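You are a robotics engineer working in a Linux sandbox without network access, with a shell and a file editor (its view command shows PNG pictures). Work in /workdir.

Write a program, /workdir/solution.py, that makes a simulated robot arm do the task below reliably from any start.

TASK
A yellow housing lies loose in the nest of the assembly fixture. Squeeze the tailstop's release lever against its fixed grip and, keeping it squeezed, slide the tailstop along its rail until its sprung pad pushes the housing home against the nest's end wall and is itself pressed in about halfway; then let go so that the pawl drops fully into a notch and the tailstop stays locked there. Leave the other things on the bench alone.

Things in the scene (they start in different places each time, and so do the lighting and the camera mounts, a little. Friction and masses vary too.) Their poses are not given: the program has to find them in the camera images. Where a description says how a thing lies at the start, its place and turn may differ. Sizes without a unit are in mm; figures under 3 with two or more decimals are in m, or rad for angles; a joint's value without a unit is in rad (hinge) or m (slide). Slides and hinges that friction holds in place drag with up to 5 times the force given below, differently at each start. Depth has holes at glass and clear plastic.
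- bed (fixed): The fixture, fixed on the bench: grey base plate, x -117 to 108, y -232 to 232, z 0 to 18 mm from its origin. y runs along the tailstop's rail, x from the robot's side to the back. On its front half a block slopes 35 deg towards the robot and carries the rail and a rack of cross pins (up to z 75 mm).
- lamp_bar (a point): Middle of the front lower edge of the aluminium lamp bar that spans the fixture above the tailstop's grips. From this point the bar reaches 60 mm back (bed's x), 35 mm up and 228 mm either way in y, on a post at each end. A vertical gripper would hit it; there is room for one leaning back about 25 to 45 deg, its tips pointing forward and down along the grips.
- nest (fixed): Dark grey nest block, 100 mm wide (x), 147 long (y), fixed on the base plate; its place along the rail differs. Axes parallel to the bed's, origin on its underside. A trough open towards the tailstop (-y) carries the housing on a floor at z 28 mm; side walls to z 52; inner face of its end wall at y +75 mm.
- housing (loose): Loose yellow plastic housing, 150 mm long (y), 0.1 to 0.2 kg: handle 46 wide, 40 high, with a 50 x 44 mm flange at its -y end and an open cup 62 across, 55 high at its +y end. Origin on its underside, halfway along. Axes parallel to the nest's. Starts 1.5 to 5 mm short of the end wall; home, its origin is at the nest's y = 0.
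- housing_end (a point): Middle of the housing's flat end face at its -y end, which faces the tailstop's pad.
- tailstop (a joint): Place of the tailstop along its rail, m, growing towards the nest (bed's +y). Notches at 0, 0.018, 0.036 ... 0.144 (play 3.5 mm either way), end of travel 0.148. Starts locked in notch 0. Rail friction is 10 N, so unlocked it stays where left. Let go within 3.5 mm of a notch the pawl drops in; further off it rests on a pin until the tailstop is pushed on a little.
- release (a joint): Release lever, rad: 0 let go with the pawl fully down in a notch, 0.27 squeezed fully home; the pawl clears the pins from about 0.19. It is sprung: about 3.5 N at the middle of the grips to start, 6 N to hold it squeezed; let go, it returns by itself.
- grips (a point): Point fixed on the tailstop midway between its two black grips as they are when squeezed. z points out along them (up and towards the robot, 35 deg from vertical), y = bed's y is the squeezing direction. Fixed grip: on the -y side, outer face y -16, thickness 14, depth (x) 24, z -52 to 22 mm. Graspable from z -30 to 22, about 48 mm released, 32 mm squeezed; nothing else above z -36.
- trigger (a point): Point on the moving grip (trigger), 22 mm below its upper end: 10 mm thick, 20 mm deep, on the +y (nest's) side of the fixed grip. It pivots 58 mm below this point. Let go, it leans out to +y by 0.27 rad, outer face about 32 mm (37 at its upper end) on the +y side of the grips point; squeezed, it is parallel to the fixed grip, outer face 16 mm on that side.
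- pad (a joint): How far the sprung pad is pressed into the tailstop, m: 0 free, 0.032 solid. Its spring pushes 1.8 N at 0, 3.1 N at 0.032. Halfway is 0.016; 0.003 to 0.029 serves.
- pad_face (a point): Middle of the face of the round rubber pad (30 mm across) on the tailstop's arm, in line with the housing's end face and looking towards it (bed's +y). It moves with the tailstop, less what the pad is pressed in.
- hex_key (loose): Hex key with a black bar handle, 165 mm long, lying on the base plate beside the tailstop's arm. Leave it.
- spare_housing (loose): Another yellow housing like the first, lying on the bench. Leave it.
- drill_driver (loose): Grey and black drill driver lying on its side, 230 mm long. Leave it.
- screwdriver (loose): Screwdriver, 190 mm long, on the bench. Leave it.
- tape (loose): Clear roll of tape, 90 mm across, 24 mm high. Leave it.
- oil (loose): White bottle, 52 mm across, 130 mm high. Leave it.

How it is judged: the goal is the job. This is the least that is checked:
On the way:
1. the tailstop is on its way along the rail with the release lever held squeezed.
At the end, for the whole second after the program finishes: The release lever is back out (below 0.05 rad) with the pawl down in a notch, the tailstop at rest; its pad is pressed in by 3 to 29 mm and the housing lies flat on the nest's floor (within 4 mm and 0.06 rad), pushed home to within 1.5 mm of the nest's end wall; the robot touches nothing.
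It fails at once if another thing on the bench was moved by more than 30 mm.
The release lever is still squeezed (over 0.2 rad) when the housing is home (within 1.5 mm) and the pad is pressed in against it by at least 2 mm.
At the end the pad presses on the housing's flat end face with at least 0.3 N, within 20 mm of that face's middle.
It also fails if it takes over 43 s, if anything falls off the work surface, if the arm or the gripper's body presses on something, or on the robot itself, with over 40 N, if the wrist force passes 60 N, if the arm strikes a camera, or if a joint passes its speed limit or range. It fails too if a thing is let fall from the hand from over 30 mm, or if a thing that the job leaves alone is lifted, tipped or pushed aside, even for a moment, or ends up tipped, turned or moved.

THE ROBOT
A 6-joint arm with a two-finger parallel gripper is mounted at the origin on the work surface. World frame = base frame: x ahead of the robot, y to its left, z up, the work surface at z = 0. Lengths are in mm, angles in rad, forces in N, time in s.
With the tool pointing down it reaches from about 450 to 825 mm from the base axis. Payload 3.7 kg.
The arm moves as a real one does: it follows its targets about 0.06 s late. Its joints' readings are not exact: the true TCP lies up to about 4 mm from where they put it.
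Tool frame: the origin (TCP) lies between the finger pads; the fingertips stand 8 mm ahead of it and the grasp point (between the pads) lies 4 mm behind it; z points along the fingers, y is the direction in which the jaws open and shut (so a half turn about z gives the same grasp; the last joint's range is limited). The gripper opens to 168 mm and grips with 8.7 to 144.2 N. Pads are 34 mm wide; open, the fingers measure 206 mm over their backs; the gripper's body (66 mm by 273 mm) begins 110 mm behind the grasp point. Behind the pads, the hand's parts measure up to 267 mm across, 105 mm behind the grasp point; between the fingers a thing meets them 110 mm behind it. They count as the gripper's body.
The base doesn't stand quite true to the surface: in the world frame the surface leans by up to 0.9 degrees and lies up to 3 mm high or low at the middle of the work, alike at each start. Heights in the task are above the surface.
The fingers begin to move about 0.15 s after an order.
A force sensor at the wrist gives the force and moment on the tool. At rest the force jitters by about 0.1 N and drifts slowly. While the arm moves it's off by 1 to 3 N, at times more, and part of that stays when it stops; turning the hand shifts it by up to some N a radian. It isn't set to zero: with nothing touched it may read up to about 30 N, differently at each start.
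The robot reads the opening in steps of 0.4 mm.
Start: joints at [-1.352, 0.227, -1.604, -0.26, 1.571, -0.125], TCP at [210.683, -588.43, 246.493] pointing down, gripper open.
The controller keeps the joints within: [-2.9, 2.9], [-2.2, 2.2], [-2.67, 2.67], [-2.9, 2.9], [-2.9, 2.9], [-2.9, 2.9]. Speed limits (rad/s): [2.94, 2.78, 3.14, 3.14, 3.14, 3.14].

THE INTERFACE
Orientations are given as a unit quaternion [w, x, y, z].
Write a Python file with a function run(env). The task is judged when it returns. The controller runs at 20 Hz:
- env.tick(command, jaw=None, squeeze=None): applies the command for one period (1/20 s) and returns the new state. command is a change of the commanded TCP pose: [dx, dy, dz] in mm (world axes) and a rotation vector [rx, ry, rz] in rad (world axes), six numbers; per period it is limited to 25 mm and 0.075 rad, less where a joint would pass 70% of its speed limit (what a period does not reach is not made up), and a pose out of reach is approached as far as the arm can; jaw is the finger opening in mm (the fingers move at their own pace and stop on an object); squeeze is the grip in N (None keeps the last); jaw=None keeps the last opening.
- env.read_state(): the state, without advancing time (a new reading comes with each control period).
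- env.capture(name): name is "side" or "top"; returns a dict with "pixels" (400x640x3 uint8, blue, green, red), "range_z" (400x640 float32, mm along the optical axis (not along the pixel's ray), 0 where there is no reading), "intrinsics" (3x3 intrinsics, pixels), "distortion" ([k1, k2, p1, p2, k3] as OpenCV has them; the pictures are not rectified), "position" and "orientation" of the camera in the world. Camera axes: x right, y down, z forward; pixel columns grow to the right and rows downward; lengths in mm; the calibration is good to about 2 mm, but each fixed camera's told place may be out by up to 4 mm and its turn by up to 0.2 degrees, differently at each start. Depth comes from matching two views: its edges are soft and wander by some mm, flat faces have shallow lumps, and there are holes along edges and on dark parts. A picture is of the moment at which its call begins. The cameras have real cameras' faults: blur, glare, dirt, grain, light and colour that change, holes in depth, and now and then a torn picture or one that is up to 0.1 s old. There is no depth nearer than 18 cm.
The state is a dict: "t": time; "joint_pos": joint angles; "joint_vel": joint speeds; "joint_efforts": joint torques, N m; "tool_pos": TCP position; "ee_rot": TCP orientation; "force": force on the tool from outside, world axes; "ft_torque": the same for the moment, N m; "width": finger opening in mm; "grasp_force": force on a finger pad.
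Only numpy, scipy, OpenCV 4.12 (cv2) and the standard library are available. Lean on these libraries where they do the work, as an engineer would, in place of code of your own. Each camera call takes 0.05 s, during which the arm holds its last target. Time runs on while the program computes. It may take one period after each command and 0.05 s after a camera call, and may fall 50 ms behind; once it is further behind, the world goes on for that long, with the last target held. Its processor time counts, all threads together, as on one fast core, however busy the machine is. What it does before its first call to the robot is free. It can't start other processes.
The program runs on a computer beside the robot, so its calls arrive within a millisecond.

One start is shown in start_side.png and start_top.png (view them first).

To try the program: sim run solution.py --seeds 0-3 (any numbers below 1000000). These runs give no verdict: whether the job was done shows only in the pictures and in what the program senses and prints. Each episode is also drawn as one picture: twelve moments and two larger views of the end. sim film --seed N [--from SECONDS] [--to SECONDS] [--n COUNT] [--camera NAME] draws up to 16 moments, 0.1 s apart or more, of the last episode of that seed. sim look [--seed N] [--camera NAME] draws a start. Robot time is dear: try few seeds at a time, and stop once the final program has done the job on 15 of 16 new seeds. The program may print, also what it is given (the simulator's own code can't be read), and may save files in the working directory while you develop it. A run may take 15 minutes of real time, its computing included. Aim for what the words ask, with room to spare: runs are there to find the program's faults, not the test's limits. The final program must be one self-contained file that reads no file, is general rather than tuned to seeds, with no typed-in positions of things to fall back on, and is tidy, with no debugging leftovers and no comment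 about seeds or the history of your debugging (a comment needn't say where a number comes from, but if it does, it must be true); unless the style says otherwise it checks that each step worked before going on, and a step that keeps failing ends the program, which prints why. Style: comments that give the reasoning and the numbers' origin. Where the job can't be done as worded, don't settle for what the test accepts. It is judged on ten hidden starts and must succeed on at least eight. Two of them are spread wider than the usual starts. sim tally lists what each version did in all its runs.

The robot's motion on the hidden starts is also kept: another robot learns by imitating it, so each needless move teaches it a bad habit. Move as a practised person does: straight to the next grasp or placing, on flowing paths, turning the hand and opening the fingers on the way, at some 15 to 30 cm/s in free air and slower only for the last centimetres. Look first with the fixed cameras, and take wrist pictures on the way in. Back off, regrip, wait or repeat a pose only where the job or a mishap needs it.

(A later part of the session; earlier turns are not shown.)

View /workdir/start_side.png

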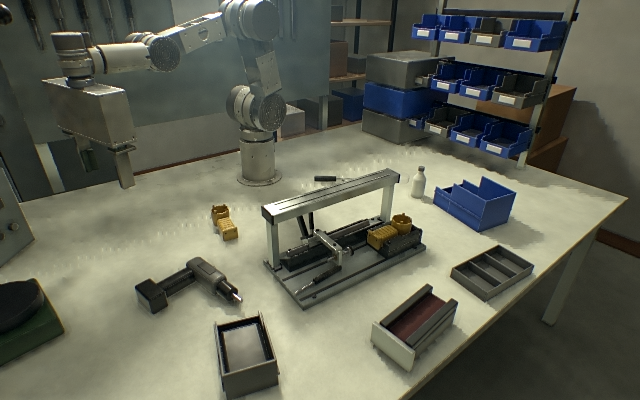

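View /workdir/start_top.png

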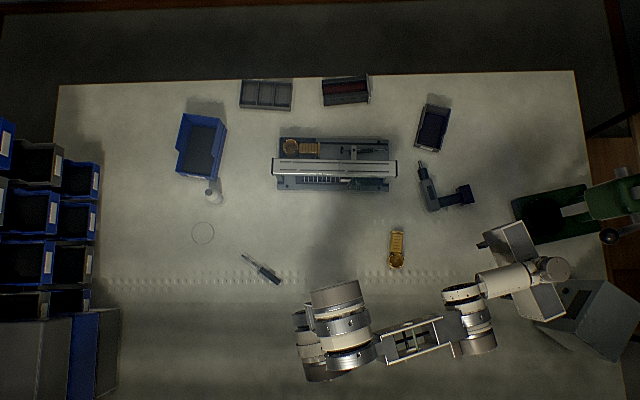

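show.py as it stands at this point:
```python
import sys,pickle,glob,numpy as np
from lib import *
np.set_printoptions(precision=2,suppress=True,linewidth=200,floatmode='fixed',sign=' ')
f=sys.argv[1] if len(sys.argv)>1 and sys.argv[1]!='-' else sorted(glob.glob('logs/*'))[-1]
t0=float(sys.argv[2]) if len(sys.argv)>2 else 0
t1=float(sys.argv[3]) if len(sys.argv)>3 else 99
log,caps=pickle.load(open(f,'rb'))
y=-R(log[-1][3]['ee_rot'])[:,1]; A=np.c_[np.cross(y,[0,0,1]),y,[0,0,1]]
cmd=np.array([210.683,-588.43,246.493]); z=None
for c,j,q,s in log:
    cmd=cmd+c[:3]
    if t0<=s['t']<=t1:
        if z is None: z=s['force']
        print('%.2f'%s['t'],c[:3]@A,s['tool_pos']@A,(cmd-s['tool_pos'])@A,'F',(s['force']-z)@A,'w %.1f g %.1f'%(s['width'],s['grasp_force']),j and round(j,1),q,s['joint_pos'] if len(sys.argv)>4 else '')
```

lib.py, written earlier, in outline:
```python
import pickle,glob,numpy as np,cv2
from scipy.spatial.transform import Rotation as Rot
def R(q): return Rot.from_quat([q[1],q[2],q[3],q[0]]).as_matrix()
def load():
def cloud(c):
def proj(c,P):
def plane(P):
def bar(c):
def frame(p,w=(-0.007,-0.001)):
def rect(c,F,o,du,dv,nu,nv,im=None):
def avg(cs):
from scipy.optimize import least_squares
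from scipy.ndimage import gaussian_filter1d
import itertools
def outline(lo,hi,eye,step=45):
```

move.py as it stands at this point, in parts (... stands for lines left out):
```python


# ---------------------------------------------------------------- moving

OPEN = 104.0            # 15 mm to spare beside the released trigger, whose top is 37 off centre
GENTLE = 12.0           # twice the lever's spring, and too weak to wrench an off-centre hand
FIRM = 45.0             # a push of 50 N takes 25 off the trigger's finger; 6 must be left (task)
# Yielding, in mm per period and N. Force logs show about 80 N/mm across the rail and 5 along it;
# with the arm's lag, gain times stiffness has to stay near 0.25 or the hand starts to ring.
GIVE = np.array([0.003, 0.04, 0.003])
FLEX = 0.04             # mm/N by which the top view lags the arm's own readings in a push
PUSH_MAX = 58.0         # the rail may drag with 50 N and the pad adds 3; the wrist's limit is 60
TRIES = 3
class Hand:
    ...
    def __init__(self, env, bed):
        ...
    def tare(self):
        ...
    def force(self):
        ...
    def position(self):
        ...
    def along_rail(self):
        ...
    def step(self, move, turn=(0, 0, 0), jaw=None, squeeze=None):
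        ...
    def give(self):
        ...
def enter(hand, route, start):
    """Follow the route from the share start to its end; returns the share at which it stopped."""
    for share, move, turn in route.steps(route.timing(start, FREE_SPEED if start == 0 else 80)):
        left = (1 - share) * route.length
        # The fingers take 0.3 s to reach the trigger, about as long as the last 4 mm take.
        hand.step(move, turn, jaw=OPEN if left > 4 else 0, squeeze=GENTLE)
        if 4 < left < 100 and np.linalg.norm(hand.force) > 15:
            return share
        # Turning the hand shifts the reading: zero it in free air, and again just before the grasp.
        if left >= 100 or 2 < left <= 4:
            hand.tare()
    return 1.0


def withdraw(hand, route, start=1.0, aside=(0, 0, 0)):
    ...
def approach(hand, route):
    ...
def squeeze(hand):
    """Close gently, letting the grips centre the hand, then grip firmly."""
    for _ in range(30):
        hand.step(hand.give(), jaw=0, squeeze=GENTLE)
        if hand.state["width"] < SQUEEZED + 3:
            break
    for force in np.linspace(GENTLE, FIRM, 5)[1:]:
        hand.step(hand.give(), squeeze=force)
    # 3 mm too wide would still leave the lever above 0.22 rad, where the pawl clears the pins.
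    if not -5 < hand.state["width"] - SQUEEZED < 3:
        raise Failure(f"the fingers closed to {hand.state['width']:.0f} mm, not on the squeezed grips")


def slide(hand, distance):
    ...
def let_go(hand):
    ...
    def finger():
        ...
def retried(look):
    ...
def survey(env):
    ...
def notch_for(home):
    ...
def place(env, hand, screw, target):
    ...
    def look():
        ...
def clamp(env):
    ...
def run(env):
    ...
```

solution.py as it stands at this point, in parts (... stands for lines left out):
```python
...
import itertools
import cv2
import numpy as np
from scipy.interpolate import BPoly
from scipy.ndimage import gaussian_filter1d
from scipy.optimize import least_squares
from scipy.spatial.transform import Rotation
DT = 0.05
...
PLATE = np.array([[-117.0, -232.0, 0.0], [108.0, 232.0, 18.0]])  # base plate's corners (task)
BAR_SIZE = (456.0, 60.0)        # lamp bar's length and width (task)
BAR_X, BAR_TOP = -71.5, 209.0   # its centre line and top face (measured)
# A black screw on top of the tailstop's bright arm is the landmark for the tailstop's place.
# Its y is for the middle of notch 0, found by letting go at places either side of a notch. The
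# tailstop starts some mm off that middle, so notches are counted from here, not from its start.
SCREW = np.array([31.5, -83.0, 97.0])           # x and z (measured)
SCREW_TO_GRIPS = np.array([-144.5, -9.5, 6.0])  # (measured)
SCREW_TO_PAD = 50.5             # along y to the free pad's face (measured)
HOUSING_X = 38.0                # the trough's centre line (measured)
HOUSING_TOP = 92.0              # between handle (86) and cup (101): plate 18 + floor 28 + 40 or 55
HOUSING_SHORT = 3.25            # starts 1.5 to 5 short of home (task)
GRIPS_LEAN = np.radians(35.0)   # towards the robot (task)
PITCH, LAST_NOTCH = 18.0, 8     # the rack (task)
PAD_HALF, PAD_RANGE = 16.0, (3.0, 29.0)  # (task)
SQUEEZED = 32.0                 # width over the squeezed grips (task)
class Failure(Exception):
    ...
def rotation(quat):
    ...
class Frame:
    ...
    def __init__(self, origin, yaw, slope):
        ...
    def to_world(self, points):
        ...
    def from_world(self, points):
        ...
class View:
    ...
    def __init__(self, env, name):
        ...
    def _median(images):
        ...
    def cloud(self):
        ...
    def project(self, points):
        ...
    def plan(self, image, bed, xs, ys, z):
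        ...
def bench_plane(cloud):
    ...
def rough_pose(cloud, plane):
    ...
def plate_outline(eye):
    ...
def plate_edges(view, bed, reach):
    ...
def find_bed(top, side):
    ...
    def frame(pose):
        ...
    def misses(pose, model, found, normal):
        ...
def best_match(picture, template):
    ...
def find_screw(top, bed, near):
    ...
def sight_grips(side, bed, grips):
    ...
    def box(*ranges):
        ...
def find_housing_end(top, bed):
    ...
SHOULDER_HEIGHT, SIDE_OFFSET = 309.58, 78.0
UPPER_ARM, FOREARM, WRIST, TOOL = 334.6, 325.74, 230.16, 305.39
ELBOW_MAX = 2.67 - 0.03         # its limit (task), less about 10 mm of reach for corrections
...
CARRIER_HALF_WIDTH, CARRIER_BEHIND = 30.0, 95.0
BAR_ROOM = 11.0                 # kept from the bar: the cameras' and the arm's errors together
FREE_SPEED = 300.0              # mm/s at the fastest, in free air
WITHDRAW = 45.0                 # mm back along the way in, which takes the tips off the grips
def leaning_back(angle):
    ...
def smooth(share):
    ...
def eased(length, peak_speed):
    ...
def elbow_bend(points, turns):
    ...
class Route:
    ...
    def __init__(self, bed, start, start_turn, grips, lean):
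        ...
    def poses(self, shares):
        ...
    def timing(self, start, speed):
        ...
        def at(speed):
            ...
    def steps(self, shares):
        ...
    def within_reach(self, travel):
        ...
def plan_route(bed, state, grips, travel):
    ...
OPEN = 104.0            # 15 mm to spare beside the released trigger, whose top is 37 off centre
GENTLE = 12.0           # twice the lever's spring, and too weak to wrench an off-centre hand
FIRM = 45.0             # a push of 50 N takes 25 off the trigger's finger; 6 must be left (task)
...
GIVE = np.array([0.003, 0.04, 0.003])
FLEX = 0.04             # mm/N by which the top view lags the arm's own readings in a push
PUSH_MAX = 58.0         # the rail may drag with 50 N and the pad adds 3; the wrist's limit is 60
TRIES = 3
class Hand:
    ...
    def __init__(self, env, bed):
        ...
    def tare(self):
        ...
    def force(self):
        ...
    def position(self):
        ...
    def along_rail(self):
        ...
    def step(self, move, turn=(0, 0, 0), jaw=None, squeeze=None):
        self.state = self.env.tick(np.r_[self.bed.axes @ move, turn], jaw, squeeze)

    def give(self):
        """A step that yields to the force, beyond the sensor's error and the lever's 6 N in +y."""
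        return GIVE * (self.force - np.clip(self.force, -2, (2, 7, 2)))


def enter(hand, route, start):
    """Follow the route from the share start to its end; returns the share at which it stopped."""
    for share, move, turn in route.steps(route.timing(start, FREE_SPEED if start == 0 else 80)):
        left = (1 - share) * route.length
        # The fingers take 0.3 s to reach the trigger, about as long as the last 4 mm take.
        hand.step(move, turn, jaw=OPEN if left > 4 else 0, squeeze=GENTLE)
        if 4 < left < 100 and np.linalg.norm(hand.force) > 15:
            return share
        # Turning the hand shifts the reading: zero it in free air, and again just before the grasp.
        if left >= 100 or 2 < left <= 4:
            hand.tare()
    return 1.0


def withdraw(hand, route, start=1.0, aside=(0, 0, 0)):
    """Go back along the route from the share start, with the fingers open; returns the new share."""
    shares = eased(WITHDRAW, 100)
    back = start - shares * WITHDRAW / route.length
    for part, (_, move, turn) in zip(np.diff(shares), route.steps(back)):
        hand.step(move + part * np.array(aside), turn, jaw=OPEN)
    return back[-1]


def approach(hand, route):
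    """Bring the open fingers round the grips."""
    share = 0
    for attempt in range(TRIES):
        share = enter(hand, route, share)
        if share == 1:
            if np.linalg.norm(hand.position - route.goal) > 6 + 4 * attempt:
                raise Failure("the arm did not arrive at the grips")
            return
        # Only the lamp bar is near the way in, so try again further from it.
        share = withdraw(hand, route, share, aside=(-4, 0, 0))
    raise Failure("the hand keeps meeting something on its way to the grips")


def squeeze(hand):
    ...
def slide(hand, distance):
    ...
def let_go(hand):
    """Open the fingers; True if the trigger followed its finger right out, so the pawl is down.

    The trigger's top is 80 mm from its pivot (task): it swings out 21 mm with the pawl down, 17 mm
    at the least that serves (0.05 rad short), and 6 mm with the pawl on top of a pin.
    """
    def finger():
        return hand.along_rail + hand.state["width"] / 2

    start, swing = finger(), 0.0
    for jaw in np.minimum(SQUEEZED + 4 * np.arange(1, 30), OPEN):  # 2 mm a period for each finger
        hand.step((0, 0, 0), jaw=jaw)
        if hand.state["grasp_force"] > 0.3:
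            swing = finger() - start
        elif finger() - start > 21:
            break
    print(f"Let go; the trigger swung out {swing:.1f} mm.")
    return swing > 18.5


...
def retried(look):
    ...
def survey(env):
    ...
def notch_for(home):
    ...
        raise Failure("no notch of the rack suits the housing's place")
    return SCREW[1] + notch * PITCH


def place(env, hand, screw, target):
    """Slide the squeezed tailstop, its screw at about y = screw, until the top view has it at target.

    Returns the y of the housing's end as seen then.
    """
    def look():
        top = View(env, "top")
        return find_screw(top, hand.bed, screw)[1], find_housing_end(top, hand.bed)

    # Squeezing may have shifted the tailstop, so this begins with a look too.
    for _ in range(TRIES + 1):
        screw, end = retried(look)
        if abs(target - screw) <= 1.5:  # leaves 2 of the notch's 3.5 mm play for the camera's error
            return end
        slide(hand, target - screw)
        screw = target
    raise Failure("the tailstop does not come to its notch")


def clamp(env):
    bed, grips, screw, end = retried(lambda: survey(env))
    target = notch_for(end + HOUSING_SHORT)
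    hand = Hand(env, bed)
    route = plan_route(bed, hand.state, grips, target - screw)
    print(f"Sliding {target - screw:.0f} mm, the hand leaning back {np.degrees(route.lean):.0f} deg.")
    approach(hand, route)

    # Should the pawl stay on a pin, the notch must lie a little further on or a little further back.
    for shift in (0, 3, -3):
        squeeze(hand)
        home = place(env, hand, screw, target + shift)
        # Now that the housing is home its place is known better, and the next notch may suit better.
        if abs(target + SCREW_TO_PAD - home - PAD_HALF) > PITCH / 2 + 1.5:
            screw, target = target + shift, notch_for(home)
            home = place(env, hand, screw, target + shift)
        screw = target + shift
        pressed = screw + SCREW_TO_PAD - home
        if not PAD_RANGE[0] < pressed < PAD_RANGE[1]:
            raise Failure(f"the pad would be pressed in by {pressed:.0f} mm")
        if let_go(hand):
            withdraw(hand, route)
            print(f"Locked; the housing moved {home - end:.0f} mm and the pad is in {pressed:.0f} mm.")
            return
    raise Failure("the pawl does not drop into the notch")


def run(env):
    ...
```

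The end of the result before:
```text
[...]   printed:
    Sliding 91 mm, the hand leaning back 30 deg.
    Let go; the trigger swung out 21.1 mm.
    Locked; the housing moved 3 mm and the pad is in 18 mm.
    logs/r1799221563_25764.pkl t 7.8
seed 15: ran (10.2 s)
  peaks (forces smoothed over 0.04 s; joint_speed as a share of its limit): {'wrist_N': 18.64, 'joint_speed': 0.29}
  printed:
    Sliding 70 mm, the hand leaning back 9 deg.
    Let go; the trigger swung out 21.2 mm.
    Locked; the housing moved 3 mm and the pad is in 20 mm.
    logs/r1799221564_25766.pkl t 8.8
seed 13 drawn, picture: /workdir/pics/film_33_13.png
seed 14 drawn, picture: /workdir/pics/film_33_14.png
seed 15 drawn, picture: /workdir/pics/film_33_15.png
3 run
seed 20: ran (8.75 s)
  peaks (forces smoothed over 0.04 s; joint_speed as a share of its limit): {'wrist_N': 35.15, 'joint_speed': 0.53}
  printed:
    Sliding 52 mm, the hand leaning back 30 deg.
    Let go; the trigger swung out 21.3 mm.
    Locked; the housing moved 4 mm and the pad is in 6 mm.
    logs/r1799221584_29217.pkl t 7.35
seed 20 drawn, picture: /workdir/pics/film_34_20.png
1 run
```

```bash
cd /workdir; python3 show.py logs/r1799221584_29217.pkl 3.3 5.4; cat > endv.py <<'E'
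from lib import *
import solution as S,sys
class Env:
    def __init__(s,c): s.c={n:[k for m,k in c if m==n] for n in('top','side')}
    def capture(s,n): return s.c[n].pop(0)
rows=[]
for f in sys.argv[1:]:
    log,caps=pickle.load(open(f,'rb')); e=Env(caps); bed,g,sc,end=S.survey(e)
    top=S.View(Env([caps[-2]]*3),'top'); side=S.View(Env([caps[-1]]*3),'side')
    im=top.plan(top.pixels,bed,np.arange(80,-20,-1/4),np.arange(140,-50,-1/4),85); im=np.clip(im/np.percentile(im,99)*255,0,255).astype(np.uint8)
    o=side.project(bed.to_world(np.array([[-40,10,130.]])))[0].astype(int)-[70,50]
    b=side.pixels[o[1]:o[1]+100,o[0]:o[0]+140]; b=cv2.resize((255*(b/b.max())**.7).astype(np.uint8),None,fx=4,fy=4,interpolation=cv2.INTER_CUBIC)
    rows.append(np.hstack([im,b]))
cv2.imwrite('pics/a.png',np.vstack(rows))
E
python3 endv.py logs/r179922156* logs/r1799221584_29217.pkl
```

View /workdir/pics/a.png

```text
3.30 [ 1.19  0.01 -2.60] [ 492.66 -222.37  105.29] [ 1.88 -1.37 -1.35] F [ 0.00  0.00  0.00] w 103.9 g 0.0 104.0 12.0 
3.35 [ 0.96  0.01 -2.09] [ 493.64 -222.14  102.31] [ 1.85 -1.59 -0.46] F [-0.51  1.01 -0.12] w 103.9 g 0.0 104.0 12.0 
3.40 [ 0.74  0.01 -1.63] [ 494.36 -221.86   99.87] [ 1.89 -1.86  0.36] F [-1.03  0.02 -0.27] w 103.9 g 0.0 0 12.0 
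3.45 [ 0.55  0.01 -1.20] [ 495.02 -221.73   98.12] [ 1.77 -1.99  0.90] F [-0.71  0.23 -0.58] w 103.9 g 0.0 0 12.0 
3.50 [ 0.38  0.00 -0.83] [ 495.65 -221.75   97.03] [ 1.52 -1.96  1.16] F [-1.15  0.00 -0.58] w 103.9 g 0.0 0 12.0 
3.55 [ 0.24  0.00 -0.52] [ 496.27 -221.92   96.55] [ 1.15 -1.80  1.12] F [-1.02  0.40 -0.55] w 100.8 g 0.0 0 12.0 
3.60 [ 0.13  0.00 -0.28] [ 496.83 -222.26   96.62] [ 0.71 -1.46  0.77] F [-0.24  0.35 -0.25] w 94.5 g 0.0 0 12.0 
3.65 [ 0.05  0.00 -0.10] [ 497.27 -222.68   97.03] [ 0.32 -1.03  0.26] F [-0.55  0.24 -0.17] w 87.1 g 0.0 0 12.0 
3.70 [ 0.01  0.00 -0.02] [ 497.67 -222.85   97.59] [-0.08 -0.87 -0.32] F [-4.89  4.35  3.39] w 79.4 g 2.5 0 12.0 
3.75 [-0.01 -0.00  0.00] [ 497.91 -222.70   97.87] [-0.32 -1.01 -0.60] F [-3.92  4.81  3.17] w 72.0 g 2.2 0 12.0 
3.80 [-0.00 -0.00  0.00] [ 497.96 -222.73   98.01] [-0.38 -0.98 -0.73] F [-3.84  4.89  3.61] w 64.2 g 2.3 0 12.0 
3.85 [-0.00 -0.00  0.01] [ 498.00 -222.76   98.12] [-0.42 -0.95 -0.83] F [-4.28  4.86  3.90] w 56.4 g 2.3 0 12.0 
3.90 [-0.00 -0.00  0.01] [ 498.02 -222.79   98.20] [-0.45 -0.93 -0.91] F [-4.46  4.93  3.75] w 48.6 g 2.4 0 12.0 
3.95 [-0.00 -0.00  0.01] [ 498.20 -222.39   98.28] [-0.62 -1.33 -0.98] F [-11.17  17.84   6.53] w 40.8 g 6.7 0 12.0 
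4.00 [-0.02  0.43  0.01] [ 498.43 -221.76   98.32] [-0.88 -1.52 -1.00] F [-21.06  27.73   7.09] w 34.2 g 11.7 0 12.0 
4.05 [-0.05  0.83  0.01] [ 498.55 -220.45   98.28] [-1.05 -2.01 -0.95] F [-7.13 14.10  6.84] w 31.5 g 20.1 None 20.25 
4.10 [-0.01  0.28  0.01] [ 498.54 -220.48   98.32] [-1.06 -1.69 -0.98] F [ 1.06  8.11 -5.36] w 31.5 g 28.4 None 28.5 
4.15 [ 0.00  0.04 -0.01] [ 498.53 -220.51   98.33] [-1.05 -1.62 -0.99] F [  6.83   4.17 -10.36] w 31.1 g 36.7 None 36.75 
4.20 [ 0.02  0.00 -0.02] [ 498.52 -220.56   98.33] [-1.02 -1.57 -1.02] F [ 11.48   1.37 -13.39] w 31.1 g 44.9 None 45.0 
4.40 [ 0.03  0.30 -0.03] [ 498.52 -220.56   98.33] [-0.99 -1.27 -1.06] F [ 12.01   1.46 -14.61] w 31.1 g 45.0 None None 
4.45 [ 0.03  0.60 -0.04] [ 498.53 -220.55   98.34] [-0.97 -0.67 -1.10] F [ 11.17   1.48 -15.60] w 31.1 g 45.0 None None 
4.50 [ 0.03  0.90 -0.04] [ 498.53 -220.53   98.33] [-0.94  0.21 -1.14] F [ 10.44  -0.07 -15.53] w 31.1 g 44.9 None None 
4.55 [ 0.03  1.20 -0.04] [ 498.43 -220.48   98.36] [-0.81  1.36 -1.21] F [ 16.56  -6.12 -19.84] w 31.1 g 45.0 None None 
4.60 [ 0.05  1.50 -0.06] [ 498.32 -220.34   98.38] [-0.65  2.72 -1.29] F [ 23.31 -12.51 -25.51] w 31.1 g 45.1 None None 
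4.65 [ 0.07  1.80 -0.08] [ 498.33 -219.45   98.37] [-0.60  3.62 -1.35] F [ 20.34 -12.06 -23.86] w 31.1 g 45.1 None None 
4.70 [ 0.06  2.10 -0.07] [ 498.34 -217.94   98.36] [-0.55  4.22 -1.41] F [ 19.29 -12.38 -21.78] w 31.1 g 45.1 None None 
4.75 [ 0.05  2.40 -0.07] [ 498.36 -216.03   98.34] [-0.52  4.71 -1.47] F [ 17.02 -12.03 -20.06] w 31.1 g 45.2 None None 
4.80 [ 0.05  2.70 -0.06] [ 498.38 -213.80   98.33] [-0.49  5.18 -1.51] F [ 16.27 -11.77 -18.50] w 31.1 g 45.2 None None 
4.85 [ 0.04  3.00 -0.06] [ 498.40 -211.26   98.32] [-0.46  5.64 -1.56] F [ 14.45 -12.35 -17.77] w 31.1 g 45.2 None None 
4.90 [ 0.04  3.15 -0.06] [ 498.42 -208.43   98.31] [-0.45  5.95 -1.61] F [ 12.72 -11.94 -16.73] w 31.1 g 45.2 None None 
4.95 [ 0.03  3.34 -0.05] [ 498.44 -205.36   98.30] [-0.43  6.23 -1.65] F [ 11.12 -11.75 -15.00] w 31.1 g 45.2 None None 
5.00 [ 0.03  3.55 -0.05] [ 498.46 -202.13   98.28] [-0.43  6.54 -1.68] F [ 10.14 -12.22 -13.94] w 31.1 g 45.2 None None 
5.05 [ 0.03  3.65 -0.05] [ 498.48 -198.69   98.27] [-0.42  6.76 -1.72] F [  9.45 -12.49 -12.44] w 31.1 g 45.3 None None 
5.10 [ 0.02  3.76 -0.04] [ 498.51 -195.12   98.26] [-0.42  6.94 -1.75] F [  8.38 -11.87 -12.05] w 31.1 g 45.3 None None 
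5.15 [ 0.02  3.87 -0.04] [ 498.53 -191.43   98.25] [-0.43  7.13 -1.78] F [  8.44 -11.83 -11.08] w 31.5 g 45.3 None None 
5.20 [ 0.02  3.93 -0.04] [ 498.55 -187.63   98.24] [-0.43  7.26 -1.80] F [  5.90 -12.09  -9.88] w 31.5 g 45.3 None None 
5.25 [ 0.01  4.00 -0.04] [ 498.58 -183.76   98.23] [-0.44  7.39 -1.83] F [  5.72 -11.54  -8.89] w 31.5 g 45.3 None None 
5.30 [ 0.01  4.00 -0.03] [ 498.60 -179.81   98.21] [-0.45  7.44 -1.85] F [  5.20 -12.82  -7.48] w 31.5 g 45.3 None None 
5.35 [ 0.01  3.26 -0.03] [ 498.62 -175.90   98.19] [-0.46  6.80 -1.86] F [  3.22 -12.52  -5.94] w 31.5 g 45.3 None None 
5.40 [ 0.01  2.48 -0.02] [ 498.63 -172.48   98.18] [-0.47  5.85 -1.86] F [  2.23 -13.68  -4.67] w 31.5 g 45.3 None None
```

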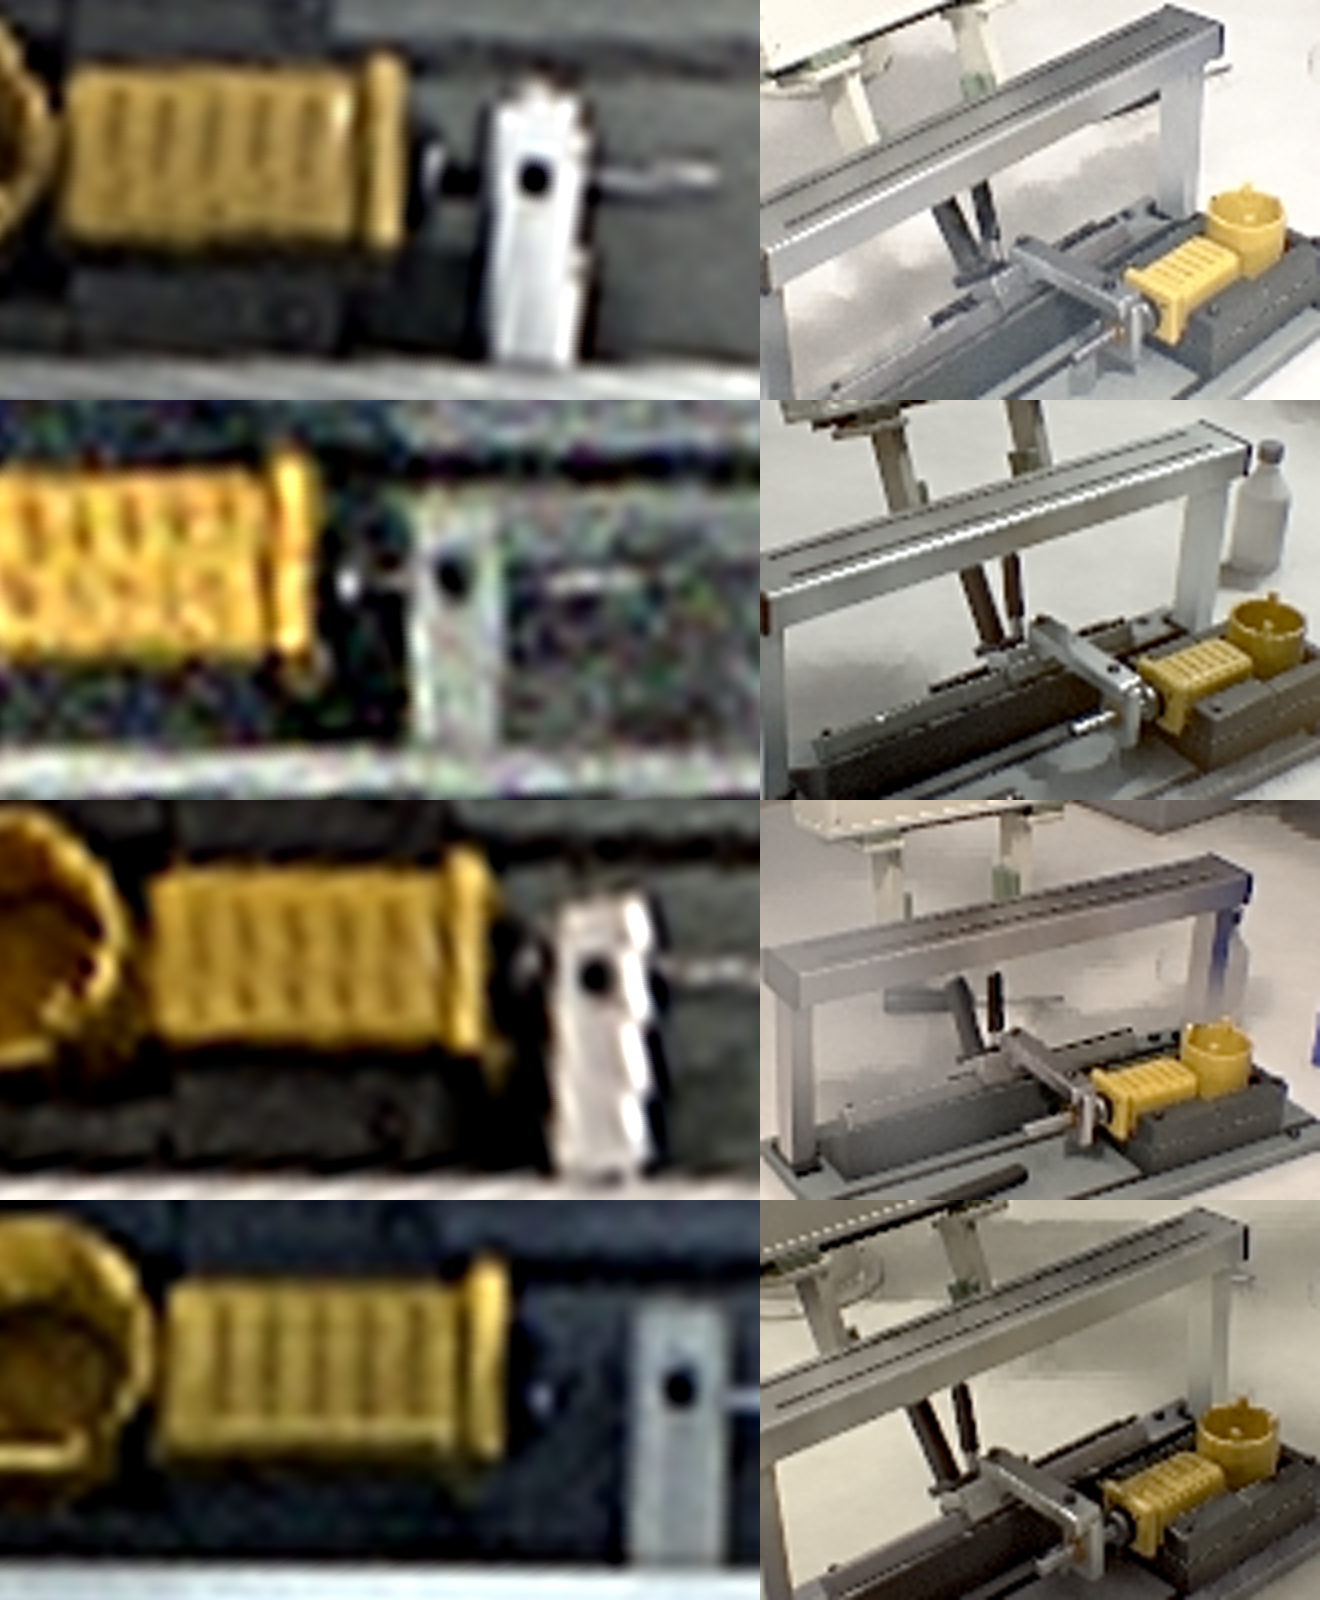

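```bash
cd /workdir; python3 - <<'E'
s=open('move.py').read()
def rep(a,b):
    global s
    assert a in s,a
    s=s.replace(a,b)
rep("jaw=OPEN if left > 4 else 0,","jaw=OPEN if left > 4 else NEARLY_SHUT,")
rep("GENTLE = 12.0 ","NEARLY_SHUT = 50.0      # down to here a hand up to 9 mm off centre meets only the sprung trigger\nGENTLE = 12.0 ")
rep('''    for _ in range(30):
        hand.step(hand.give(), jaw=0, squeeze=GENTLE)
''','''    for jaw in np.maximum(NEARLY_SHUT - 3 * np.arange(1, 30), 0):  # slowly, for the hand to yield
        hand.step(hand.give(), jaw=jaw, squeeze=GENTLE)
''')
rep("hand.step(hand.give(), squeeze=force)","hand.step(hand.give(), jaw=0, squeeze=force)")
open('move.py','w').write(s)
E
cat > exp.py <<'E'

def run(env):
    bed, grips, screw, end = retried(lambda: survey(env))
    hand = Hand(env, bed)
    route = plan_route(bed, hand.state, grips, 100)
    print('start', screw, 'lean', np.degrees(route.lean))
    if np.degrees(route.lean) < 15:
        route = Route(bed, hand.state['tool_pos'], rotation(hand.state['ee_rot']), grips + (16, 0, 0), route.lean)
    approach(hand, route)
    print('arrived', hand.position - route.goal, hand.force, hand.state['t'])
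    squeeze(hand)
    screw = find_screw(View(env, 'top'), bed, screw)[1]
    t = end - SCREW_TO_PAD + 28
    slide(hand, t - screw)
    for k in range(80):
        hand.step(hand.give() * (1, 0, 1) + (0, .4, 0))
        if hand.force[1] < -26: break
    top = View(env, 'top')
    s, e = find_screw(top, bed, t + 6)[1], find_housing_end(top, bed)
    print('solid', s + SCREW_TO_PAD - e, hand.force, e - end)
E
cat see.py plan.py move.py exp.py wrap.py > e.py; sim run e.py --seeds 14-15;  sim run e.py --seeds 20
```

```text
seed 14: ran (8.9 s)
  peaks (forces smoothed over 0.04 s; joint_speed as a share of its limit): {'wrist_N': 34.65, 'joint_speed': 0.43}
  printed:
    start -84.0 lean 29.999999999999996
    arrived [0.15 0.05 0.93] [-0.94 -0.56  0.35] 3.7
    solid 30.0 [ 17.1  -26.39 -11.11] 4.0
    logs/r1799221640_30108.pkl t 7.35
seed 15: ran (10.1 s)
  peaks (forces smoothed over 0.04 s; joint_speed as a share of its limit): {'wrist_N': 34.79, 'joint_speed': 0.28}
  printed:
    start -80.5 lean 9.0
    arrived [0.28 0.5  1.14] [-3.96  4.43  4.75] 5.1
    solid 31.5 [-13.14 -26.61  13.13] 3.0
    logs/r1799221641_30109.pkl t 8.55
seed 14 drawn, picture: /workdir/pics/film_36_14.png
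seed 15 drawn, picture: /workdir/pics/film_36_15.png
2 run
seed 20: ran (8.75 s)
  peaks (forces smoothed over 0.04 s; joint_speed as a share of its limit): {'wrist_N': 40.05, 'joint_speed': 0.46}
  printed:
    start -81.5 lean 26.0
    arrived [0.27 0.37 0.95] [-3.35  4.64  2.66] 3.7
    solid 30.0 [ 15.55 -27.45 -13.45] 4.0
    logs/r1799221662_32035.pkl t 7.2
seed 20 drawn, picture: /workdir/pics/film_37_20.png
1 run
```

```bash
cd /workdir; python3 - <<'E'
s=open('see.py').read()
def rep(a,b):
    global s
    assert a in s,a
    s=s.replace(a,b)
rep("SCREW_TO_PAD = 50.5             # along y to the free pad's face (measured)","SCREW_TO_PAD = 52.0             # along y to the free pad's face; set by pressing the pad solid")
open('see.py','w').write(s)
s=open('move.py').read()
rep('''    Returns the y of the housing's end as seen then.''','''    Returns the y of the screw and of the housing's end as seen then.''')
rep("            return end\n","            return screw, end\n")
rep('''        home = place(env, hand, screw, target + shift)
        # Now''','''        screw, home = place(env, hand, screw, target + shift)
        # Now''')
rep('''        if abs(target + SCREW_TO_PAD - home - PAD_HALF) > PITCH / 2 + 1.5:
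            screw, target = target + shift, notch_for(home)
            home = place(env, hand, screw, target + shift)
        screw = target + shift
''','''        if abs(target + SCREW_TO_PAD - home - PAD_HALF) > PITCH / 2 + 1:  # 1 for the camera's error
            target = notch_for(home)
            screw, home = place(env, hand, screw, target + shift)
''')
open('move.py','w').write(s)
E
cat see.py plan.py move.py > solution.py
for b in "24,0,0" "-14,0,3"; do cat > exp.py <<E

_pr = plan_route
def plan_route(bed, state, grips, travel):
    r = _pr(bed, state, grips, travel)
    return Route(bed, state['tool_pos'], rotation(state['ee_rot']), grips + ($b), r.lean if ($b)[0] > 0 else np.radians(2)) if ($b)[0] > 0 else Route(bed, state['tool_pos'], rotation(state['ee_rot']), grips + (-3, 0, 3), np.radians(2))
E
cat solution.py exp.py wrap.py > e.py; sim run e.py --seeds 15; done; python3 show.py $(ls logs/* | tail -2 | head -1) 4.0 7.5
```

```text
seed 15: ran (11.25 s)
  peaks (forces smoothed over 0.04 s; joint_speed as a share of its limit): {'wrist_N': 57.08, 'joint_speed': 0.27}
  printed:
    Sliding 70 mm, the hand leaning back 9 deg.
    Let go; the trigger swung out 41.0 mm.
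    Locked; the housing moved 3 mm and the pad is in 22 mm.
    logs/r1799221694_637.pkl t 9.85
seed 15 drawn, picture: /workdir/pics/film_38_15.png
1 run
seed 15: ran (10.4 s)
  peaks (forces smoothed over 0.04 s; joint_speed as a share of its limit): {'wrist_N': 18.63, 'joint_speed': 0.28}
  printed:
    Sliding 70 mm, the hand leaning back 2 deg.
    Let go; the trigger swung out 22.2 mm.
    Locked; the housing moved 3 mm and the pad is in 22 mm.
    logs/r1799221707_1629.pkl t 9.0
seed 15 drawn, picture: /workdir/pics/film_39_15.png
1 run
4.00 [ 3.00  3.96 -5.85] [ 401.64  129.97  173.92] [ 3.37  3.04 -8.37] F [ 0.00  0.00  0.00] w 103.9 g 0.0 104.0 12.0 
4.05 [ 2.94  2.84 -5.93] [ 404.55  134.15  167.94] [ 3.40  1.70 -8.31] F [ 0.02  0.15  0.06] w 103.9 g 0.0 104.0 12.0 
4.10 [ 2.82  1.75 -5.85] [ 407.38  137.16  161.78] [ 3.39  0.43 -8.00] F [-0.57  0.38 -1.01] w 103.9 g 0.0 104.0 12.0 
4.15 [ 2.63  0.79 -5.61] [ 410.06  139.03  155.59] [ 3.33 -0.65 -7.42] F [-0.13  0.11 -0.31] w 103.9 g 0.0 104.0 12.0 
4.20 [ 2.40  0.09 -5.25] [ 412.55  139.85  149.57] [ 3.24 -1.37 -6.66] F [-1.04  0.55 -1.52] w 103.9 g 0.0 104.0 12.0 
4.25 [ 2.20 -0.00 -4.83] [ 414.84  139.94  143.94] [ 3.15 -1.46 -5.85] F [ 0.63  0.09 -1.63] w 103.9 g 0.0 104.0 12.0 
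4.30 [ 2.01 -0.00 -4.40] [ 416.96  139.82  138.87] [ 3.04 -1.35 -5.19] F [-0.60 -1.20 -0.37] w 103.9 g 0.0 104.0 12.0 
4.35 [ 1.82 -0.00 -3.98] [ 418.99  139.66  134.39] [ 2.82 -1.19 -4.69] F [ 0.31 -1.74 -0.43] w 103.9 g 0.0 104.0 12.0 
4.40 [ 1.63 -0.00 -3.57] [ 420.89  139.54  130.40] [ 2.56 -1.07 -4.26] F [ 0.65 -1.44 -0.09] w 103.9 g 0.0 104.0 12.0 
4.45 [ 1.45 -0.00 -3.17] [ 422.58  139.48  126.80] [ 2.31 -1.01 -3.84] F [ 0.32 -0.88 -1.00] w 103.9 g 0.0 104.0 12.0 
4.50 [ 1.27 -0.00 -2.79] [ 424.07  139.46  123.57] [ 2.10 -0.99 -3.39] F [ 0.08 -0.79 -0.75] w 103.9 g 0.0 104.0 12.0 
4.55 [ 1.10 -0.00 -2.42] [ 425.35  139.46  120.71] [ 1.92 -0.99 -2.95] F [ 0.30 -0.51 -0.92] w 103.9 g 0.0 104.0 12.0 
4.60 [ 0.94 -0.00 -2.06] [ 426.47  139.46  118.23] [ 1.74 -0.99 -2.53] F [-0.13 -0.78 -0.25] w 103.9 g 0.0 104.0 12.0 
4.65 [ 0.79 -0.00 -1.73] [ 427.44  139.46  116.13] [ 1.56 -1.00 -2.16] F [ 0.20 -0.47 -0.93] w 103.9 g 0.0 104.0 12.0 
4.70 [ 0.65 -0.00 -1.42] [ 428.31  139.42  114.40] [ 1.33 -0.96 -1.84] F [ 0.59 -0.20 -0.47] w 103.9 g 0.0 50.0 12.0 
4.75 [ 0.51 -0.00 -1.13] [ 429.09  139.32  113.02] [ 1.06 -0.86 -1.59] F [-21.68   0.44  16.88] w 103.9 g 9.8 50.0 12.0 
4.80 [ 0.40 -0.00 -0.87] [ 429.59  139.38  111.96] [ 0.96 -0.92 -1.40] F [-51.23  -2.55  40.19] w 103.9 g 22.6 50.0 12.0 
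4.85 [ 0.29 -0.00 -0.63] [ 429.44  139.06  110.62] [ 1.40 -0.60 -0.70] F [-19.74  -5.74   6.14] w 101.1 g 9.4 50.0 12.0 
4.90 [ 0.20 -0.00 -0.43] [ 429.47  138.37  109.56] [ 1.57  0.09 -0.07] F [-10.45  -5.81   0.52] w 94.5 g 5.3 50.0 12.0 
4.95 [ 0.12 -0.00 -0.27] [ 429.56  138.25  108.85] [ 1.60  0.21  0.37] F [-11.83  -4.09  -0.39] w 87.1 g 6.1 50.0 12.0 
5.00 [ 0.06 -0.00 -0.14] [ 429.61  138.20  108.41] [ 1.62  0.26  0.67] F [-11.66  -3.61  -0.93] w 79.7 g 5.8 50.0 12.0 
5.05 [ 0.02 -0.00 -0.05] [ 429.62  138.54  108.24] [ 1.62 -0.08  0.79] F [-13.03   0.36   1.50] w 72.0 g 7.5 50.0 12.0 
5.10 [ 0.00 -0.00 -0.01] [ 429.63  139.27  108.30] [ 1.62 -0.81  0.72] F [-14.90   1.02   1.87] w 64.2 g 8.1 50.0 12.0 
5.15 [ 0.01 -0.00 -0.04] [ 429.65  139.37  108.33] [ 1.62 -0.91  0.65] F [-15.48   1.07   1.90] w 56.4 g 8.6 47.0 12.0 
5.20 [ 0.01 -0.00 -0.04] [ 429.65  139.37  108.33] [ 1.63 -0.91  0.61] F [-15.55   0.99   1.83] w 52.5 g 8.8 44.0 12.0 
5.25 [ 0.01 -0.00 -0.04] [ 429.66  139.37  108.35] [ 1.63 -0.91  0.55] F [-15.44   0.98   1.40] w 51.0 g 8.7 41.0 12.0 
5.30 [ 0.01 -0.00 -0.04] [ 429.66  139.41  108.36] [ 1.64 -0.95  0.50] F [-15.77   1.18   1.41] w 48.6 g 8.9 38.0 12.0 
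5.35 [ 0.01 -0.00 -0.04] [ 429.67  139.44  108.38] [ 1.64 -0.98  0.44] F [-16.04   1.30   1.71] w 45.9 g 9.0 35.0 12.0 
5.40 [ 0.01 -0.00 -0.04] [ 429.68  139.48  108.36] [ 1.64 -1.02  0.42] F [-16.47   1.51   1.93] w 43.2 g 9.2 32.0 12.0 
5.45 [ 0.01 -0.00 -0.04] [ 429.69  139.53  108.33] [ 1.65 -1.07  0.41] F [-16.80   1.81   2.15] w 40.1 g 9.5 29.0 12.0 
5.50 [ 0.01 -0.00 -0.04] [ 429.70  139.59  108.30] [ 1.65 -1.13  0.40] F [-17.01   1.90   2.33] w 37.0 g 9.7 26.0 12.0 
5.55 [ 0.01 -0.00 -0.04] [ 429.71  139.63  108.27] [ 1.65 -1.17  0.40] F [-17.40   2.15   2.79] w 34.2 g 10.0 23.0 12.0 
5.60 [ 0.01 -0.00 -0.04] [ 429.73  139.28  108.22] [ 1.63 -0.82  0.41] F [-24.13   0.30   9.44] w 31.9 g 20.2 0 20.25 
5.65 [-0.00 -0.00 -0.02] [ 429.74  139.22  108.21] [ 1.62 -0.76  0.40] F [-25.68  -3.69  11.71] w 31.5 g 28.7 0 28.5 
5.70 [-0.01 -0.09 -0.01] [ 429.74  139.13  108.21] [ 1.62 -0.75  0.40] F [-26.12  -3.47  12.21] w 31.5 g 36.5 0 36.75 
5.75 [-0.01 -0.08 -0.01] [ 429.74  139.04  108.20] [ 1.61 -0.74  0.39] F [-26.91  -4.52  13.52] w 31.1 g 44.9 0 45.0 
5.95 [-0.01  0.30 -0.00] [ 429.73  139.03  108.21] [ 1.60 -0.43  0.39] F [-26.03  -4.36  12.76] w 31.1 g 44.7 None None 
6.00 [-0.01  0.60 -0.01] [ 429.73  139.04  108.20] [ 1.60  0.16  0.39] F [-26.42  -5.21  14.10] w 31.1 g 44.7 None None 
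6.05 [-0.01  0.90 -0.00] [ 429.74  139.04  108.19] [ 1.59  1.06  0.40] F [-26.50  -7.43  17.43] w 31.1 g 45.5 None None 
6.10 [-0.01  1.20  0.00] [ 429.75  139.05  108.16] [ 1.56  2.25  0.42] F [-29.16 -12.68  20.75] w 31.1 g 47.6 None None 
6.15 [-0.02  1.50  0.01] [ 429.79  139.07  108.11] [ 1.51  3.73  0.48] F [-37.40 -19.83  28.01] w 31.1 g 50.5 None None 
6.20 [-0.04  1.80  0.03] [ 429.82  139.26  108.04] [ 1.44  5.34  0.57] F [-44.27 -24.91  34.37] w 31.1 g 51.5 None None 
6.25 [-0.06  1.98  0.05] [ 429.80  140.64  108.05] [ 1.39  5.94  0.61] F [-38.12 -23.05  29.08] w 31.1 g 50.9 None None 
6.30 [-0.04  2.28  0.03] [ 429.77  142.78  108.09] [ 1.38  6.08  0.61] F [-30.28 -21.47  20.16] w 31.1 g 50.0 None None 
6.35 [-0.02  2.58  0.00] [ 429.76  145.09  108.09] [ 1.37  6.35  0.61] F [-27.41 -20.81  16.88] w 31.1 g 49.9 None None 
6.40 [-0.01  2.88  0.00] [ 429.77  147.58  108.08] [ 1.36  6.74  0.62] F [-28.04 -22.32  17.59] w 31.1 g 50.1 None None 
6.45 [-0.01  3.18  0.00] [ 429.77  150.42  108.06] [ 1.35  7.08  0.64] F [-28.97 -22.13  19.08] w 31.1 g 50.1 None None 
6.50 [-0.01  3.42  0.00] [ 429.76  153.62  108.05] [ 1.34  7.30  0.65] F [-27.92 -21.44  17.15] w 31.1 g 49.9 None None 
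6.55 [-0.01  3.52  0.00] [ 429.75  157.08  108.05] [ 1.33  7.36  0.65] F [-27.56 -20.44  16.25] w 31.1 g 49.6 None None 
6.60 [-0.01  3.63  0.00] [ 429.75  160.74  108.04] [ 1.33  7.34  0.66] F [-25.66 -20.16  15.66] w 31.1 g 49.2 None None 
6.65 [-0.00  3.70  0.00] [ 429.74  164.48  108.03] [ 1.34  7.29  0.67] F [-25.04 -20.21  14.40] w 31.1 g 48.8 None None 
6.70 [-0.00  3.69 -0.00] [ 429.74  168.28  108.02] [ 1.34  7.19  0.68] F [-23.34 -19.87  14.88] w 31.1 g 48.5 None None 
6.75 [ 0.00  3.75  0.00] [ 429.73  172.09  108.01] [ 1.35  7.13  0.69] F [-23.88 -19.13  13.62] w 31.1 g 48.3 None None 
6.80 [ 0.00  3.80 -0.00] [ 429.72  175.90  108.00] [ 1.35  7.12  0.70] F [-23.64 -19.02  12.58] w 31.1 g 48.2 None None 
6.85 [ 0.00  3.80 -0.01] [ 429.72  179.74  107.98] [ 1.35  7.08  0.71] F [-23.53 -18.53  13.10] w 31.1 g 48.1 None None 
6.90 [ 0.00  3.86 -0.01] [ 429.72  183.60  107.97] [ 1.36  7.08  0.71] F [-23.02 -18.67  13.82] w 31.1 g 48.0 None None 
6.95 [ 0.00  3.86 -0.00] [ 429.73  187.39  107.95] [ 1.35  7.15  0.73] F [-25.44 -18.51  15.15] w 31.1 g 47.8 None None 
7.00 [-0.00  3.86  0.00] [ 429.73  191.11  107.92] [ 1.35  7.29  0.76] F [-27.60 -20.90  17.79] w 31.1 g 47.9 None None 
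7.05 [-0.01  3.58  0.00] [ 429.72  194.99  107.92] [ 1.35  6.99  0.77] F [-24.65 -19.94  14.82] w 31.1 g 47.6 None None 
7.10 [-0.00  3.03  0.00] [ 429.71  198.71  107.91] [ 1.35  6.31  0.78] F [-22.33 -19.31  14.32] w 31.1 g 47.2 None None 
7.15 [ 0.00  2.28 -0.00] [ 429.70  202.04  107.90] [ 1.36  5.26  0.79] F [-22.12 -18.73  13.38] w 31.1 g 46.7 None None 
7.20 [ 0.00  1.61 -0.00] [ 429.70  204.69  107.89] [ 1.37  4.22  0.79] F [-20.97 -18.72  13.90] w 31.1 g 46.3 None None 
7.25 [ 0.00  1.08 -0.00] [ 429.69  206.56  107.88] [ 1.37  3.43  0.80] F [-21.25 -18.72  14.57] w 31.1 g 46.1 None None 
7.30 [ 0.00  0.71 -0.00] [ 429.69  207.73  107.87] [ 1.38  2.97  0.80] F [-21.82 -18.94  14.32] w 31.1 g 46.1 None None 
7.35 [ 0.00  0.48 -0.00] [ 429.69  208.39  107.87] [ 1.37  2.79  0.80] F [-21.52 -18.85  13.72] w 31.1 g 46.2 None None 
7.40 [ 0.00  0.34 -0.00] [ 429.70  208.76  107.87] [ 1.37  2.77  0.80] F [-22.07 -19.42  13.70] w 31.1 g 46.5 None None
```

```bash
cd /workdir; python3 - <<'E'
s=open('move.py').read()
a=s.index('def enter'); b=s.index('def withdraw')
s=s[:a]+'''def enter(hand, route, start):
    """Follow the route from the share start to its end; returns the share of a knock, or None."""
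    left = (1 - start) * route.length
    for share, move, turn in route.steps(route.timing(start, FREE_SPEED if start == 0 else 80)):
        before, left = left, (1 - share) * route.length
        # The fingers take 0.3 s to reach the trigger, about as long as the last 4 mm take.
        hand.step(move, turn, jaw=OPEN if left > 4 else NEARLY_SHUT, squeeze=GENTLE)
        if left < 100 and np.linalg.norm(hand.force) > 15:  # more than trigger and sensor error give
            return share
        # Turning the hand shifts the reading: zero it in free air, and once more before the grasp.
        if left >= 100 or left <= 10 < before:
            hand.tare()
    return None


'''+s[b:]
def rep(a,b):
    global s
    assert a in s,a
    s=s.replace(a,b)
rep("        if share == 1:\n","        if share is None:\n")
rep("return swing > 18.5","return 18.5 < swing < 28  # beyond that it was not the trigger that the finger felt")
open('move.py','w').write(s)
E
cat see.py plan.py move.py > solution.py
cat > exp.py <<E

_pr = plan_route
def plan_route(bed, state, grips, travel):
    r = _pr(bed, state, grips, travel)
    return Route(bed, state['tool_pos'], rotation(state['ee_rot']), grips + (24, 0, 0), r.lean)
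E
cat solution.py exp.py wrap.py > e.py; sim run e.py --seeds 15;  python3 show.py - 4.6 7.6 | awk 'NR<12||NR%3==0'
```

```text
seed 15: ran (12.1 s)
  peaks (forces smoothed over 0.04 s; joint_speed as a share of its limit): {'wrist_N': 41.02, 'joint_speed': 0.27}
  printed:
    Sliding 70 mm, the hand leaning back 9 deg.
    Let go; the trigger swung out 21.5 mm.
    Locked; the housing moved 3 mm and the pad is in 22 mm.
    logs/r1799221754_2651.pkl t 10.7
seed 15 drawn, picture: /workdir/pics/film_40_15.png
1 run
4.60 [ 0.94 -0.00 -2.06] [ 426.46  139.54  118.23] [ 1.74 -0.99 -2.53] F [ 0.00  0.00  0.00] w 103.9 g 0.0 104.0 12.0 
4.65 [ 0.79 -0.00 -1.73] [ 427.42  139.55  116.13] [ 1.56 -1.00 -2.16] F [ 0.34  0.30 -0.68] w 103.9 g 0.0 104.0 12.0 
4.70 [ 0.65 -0.00 -1.42] [ 428.30  139.51  114.40] [ 1.33 -0.96 -1.84] F [ 0.73  0.58 -0.22] w 103.9 g 0.0 50.0 12.0 
4.75 [ 0.51 -0.00 -1.13] [ 429.08  139.41  113.02] [ 1.06 -0.86 -1.59] F [-21.55   1.22  17.13] w 103.9 g 9.8 50.0 12.0 
4.80 [-0.04  0.00  0.08] [ 429.44  139.44  111.88] [ 0.66 -0.90 -0.37] F [-39.50   0.23  31.76] w 103.9 g 17.6 104.0 None 
4.85 [-0.26  0.00  0.48] [ 429.01  138.87  110.78] [ 0.82 -0.32  1.20] F [-2.19 -3.27 -2.19] w 100.8 g 1.4 104.0 None 
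4.90 [-0.63  0.00  1.14] [ 428.73  138.64  110.80] [ 0.47 -0.09  2.32] F [ 0.97  0.13 -0.40] w 94.5 g 0.0 104.0 None 
4.95 [-1.07  0.00  1.93] [ 427.78  138.46  111.23] [ 0.35  0.09  3.83] F [ 1.16 -0.11 -1.16] w 97.6 g 0.0 104.0 None 
5.00 [-1.51  0.00  2.74] [ 426.38  138.36  112.48] [ 0.23  0.20  5.31] F [ 0.26  0.45 -1.06] w 101.9 g 0.0 104.0 None 
5.05 [-1.91  0.00  3.46] [ 424.94  138.24  115.02] [-0.24  0.32  6.23] F [ 0.74  0.01 -0.80] w 103.1 g 0.0 104.0 None 
5.10 [-2.23  0.00  4.02] [ 423.32  138.07  118.62] [-0.84  0.49  6.66] F [-0.16 -0.64  0.01] w 103.9 g 0.0 104.0 None 
5.15 [-2.43  0.00  4.39] [ 421.46  137.90  122.99] [-1.40  0.66  6.67] F [-0.31  0.13 -0.67] w 103.9 g 0.0 104.0 None 
5.30 [-2.23  0.00  4.02] [ 415.31  137.95  138.41] [-2.40  0.63  4.17] F [ 0.40  0.25  0.43] w 103.9 g 0.0 104.0 None 
5.45 [-1.08 -0.21  1.92] [ 410.51  138.13  150.93] [-2.12  0.11 -0.25] F [-0.58  0.42  1.25] w 103.9 g 0.0 104.0 None 
5.60 [-0.04 -0.01  0.07] [ 408.30  138.01  154.59] [-0.86 -0.03 -2.23] F [-0.22 -0.08  0.01] w 103.9 g 0.0 104.0 None 
5.75 [ 0.25  0.09 -0.53] [ 407.08  137.91  151.69] [ 0.72  0.20 -0.10] F [-0.93 -0.09 -0.92] w 103.9 g 0.0 104.0 12.0 
5.90 [ 0.86  0.13 -1.86] [ 409.67  138.32  150.30] [ 0.08  0.21 -2.89] F [ 0.00  0.29  0.39] w 103.9 g 0.0 104.0 12.0 
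6.05 [ 1.40 -0.00 -3.07] [ 412.55  138.80  143.43] [ 0.90 -0.23 -4.14] F [-0.39  0.74  0.82] w 103.9 g 0.0 104.0 12.0 
6.20 [ 1.61 -0.00 -3.53] [ 416.51  139.40  133.08] [ 1.65 -0.84 -4.12] F [-0.34  0.47  0.92] w 103.9 g 0.0 104.0 12.0 
6.35 [ 1.40 -0.00 -3.07] [ 420.70  139.42  121.80] [ 1.95 -0.86 -2.70] F [ 0.10  0.63  0.27] w 103.9 g 0.0 104.0 12.0 
6.50 [ 0.85 -0.00 -1.87] [ 423.92  139.29  112.51] [ 1.89 -0.74 -0.33] F [ 0.56 -0.00 -1.11] w 103.9 g 0.0 50.0 12.0 
6.65 [ 0.24 -0.00 -0.53] [ 425.84  139.00  108.00] [ 1.29 -0.45  1.30] F [-0.23 -0.04 -0.70] w 100.8 g 0.0 50.0 12.0 
6.80 [ 0.00  0.00  0.00] [ 427.05  138.81  108.61] [ 0.18 -0.27  0.44] F [-0.26  0.29 -0.38] w 79.4 g 0.0 47.0 12.0 
6.95 [-0.00  0.00  0.00] [ 427.36  139.43  109.53] [-0.14 -0.88 -0.47] F [-2.92  5.01  2.81] w 56.4 g 2.0 38.0 12.0 
7.10 [-0.00  0.00  0.01] [ 427.48  139.45  109.72] [-0.27 -0.90 -0.65] F [-2.61  5.15  3.59] w 40.5 g 2.3 29.0 12.0 
7.25 [-0.01  0.00  0.01] [ 427.51  139.28  109.76] [-0.31 -0.74 -0.67] F [-6.83  3.39  7.09] w 31.5 g 20.3 0 20.25 
7.40 [-0.01  0.00  0.01] [ 427.48  139.00  109.76] [-0.32 -0.46 -0.64] F [-3.38  0.77  3.69] w 30.7 g 45.1 0 45.0
```

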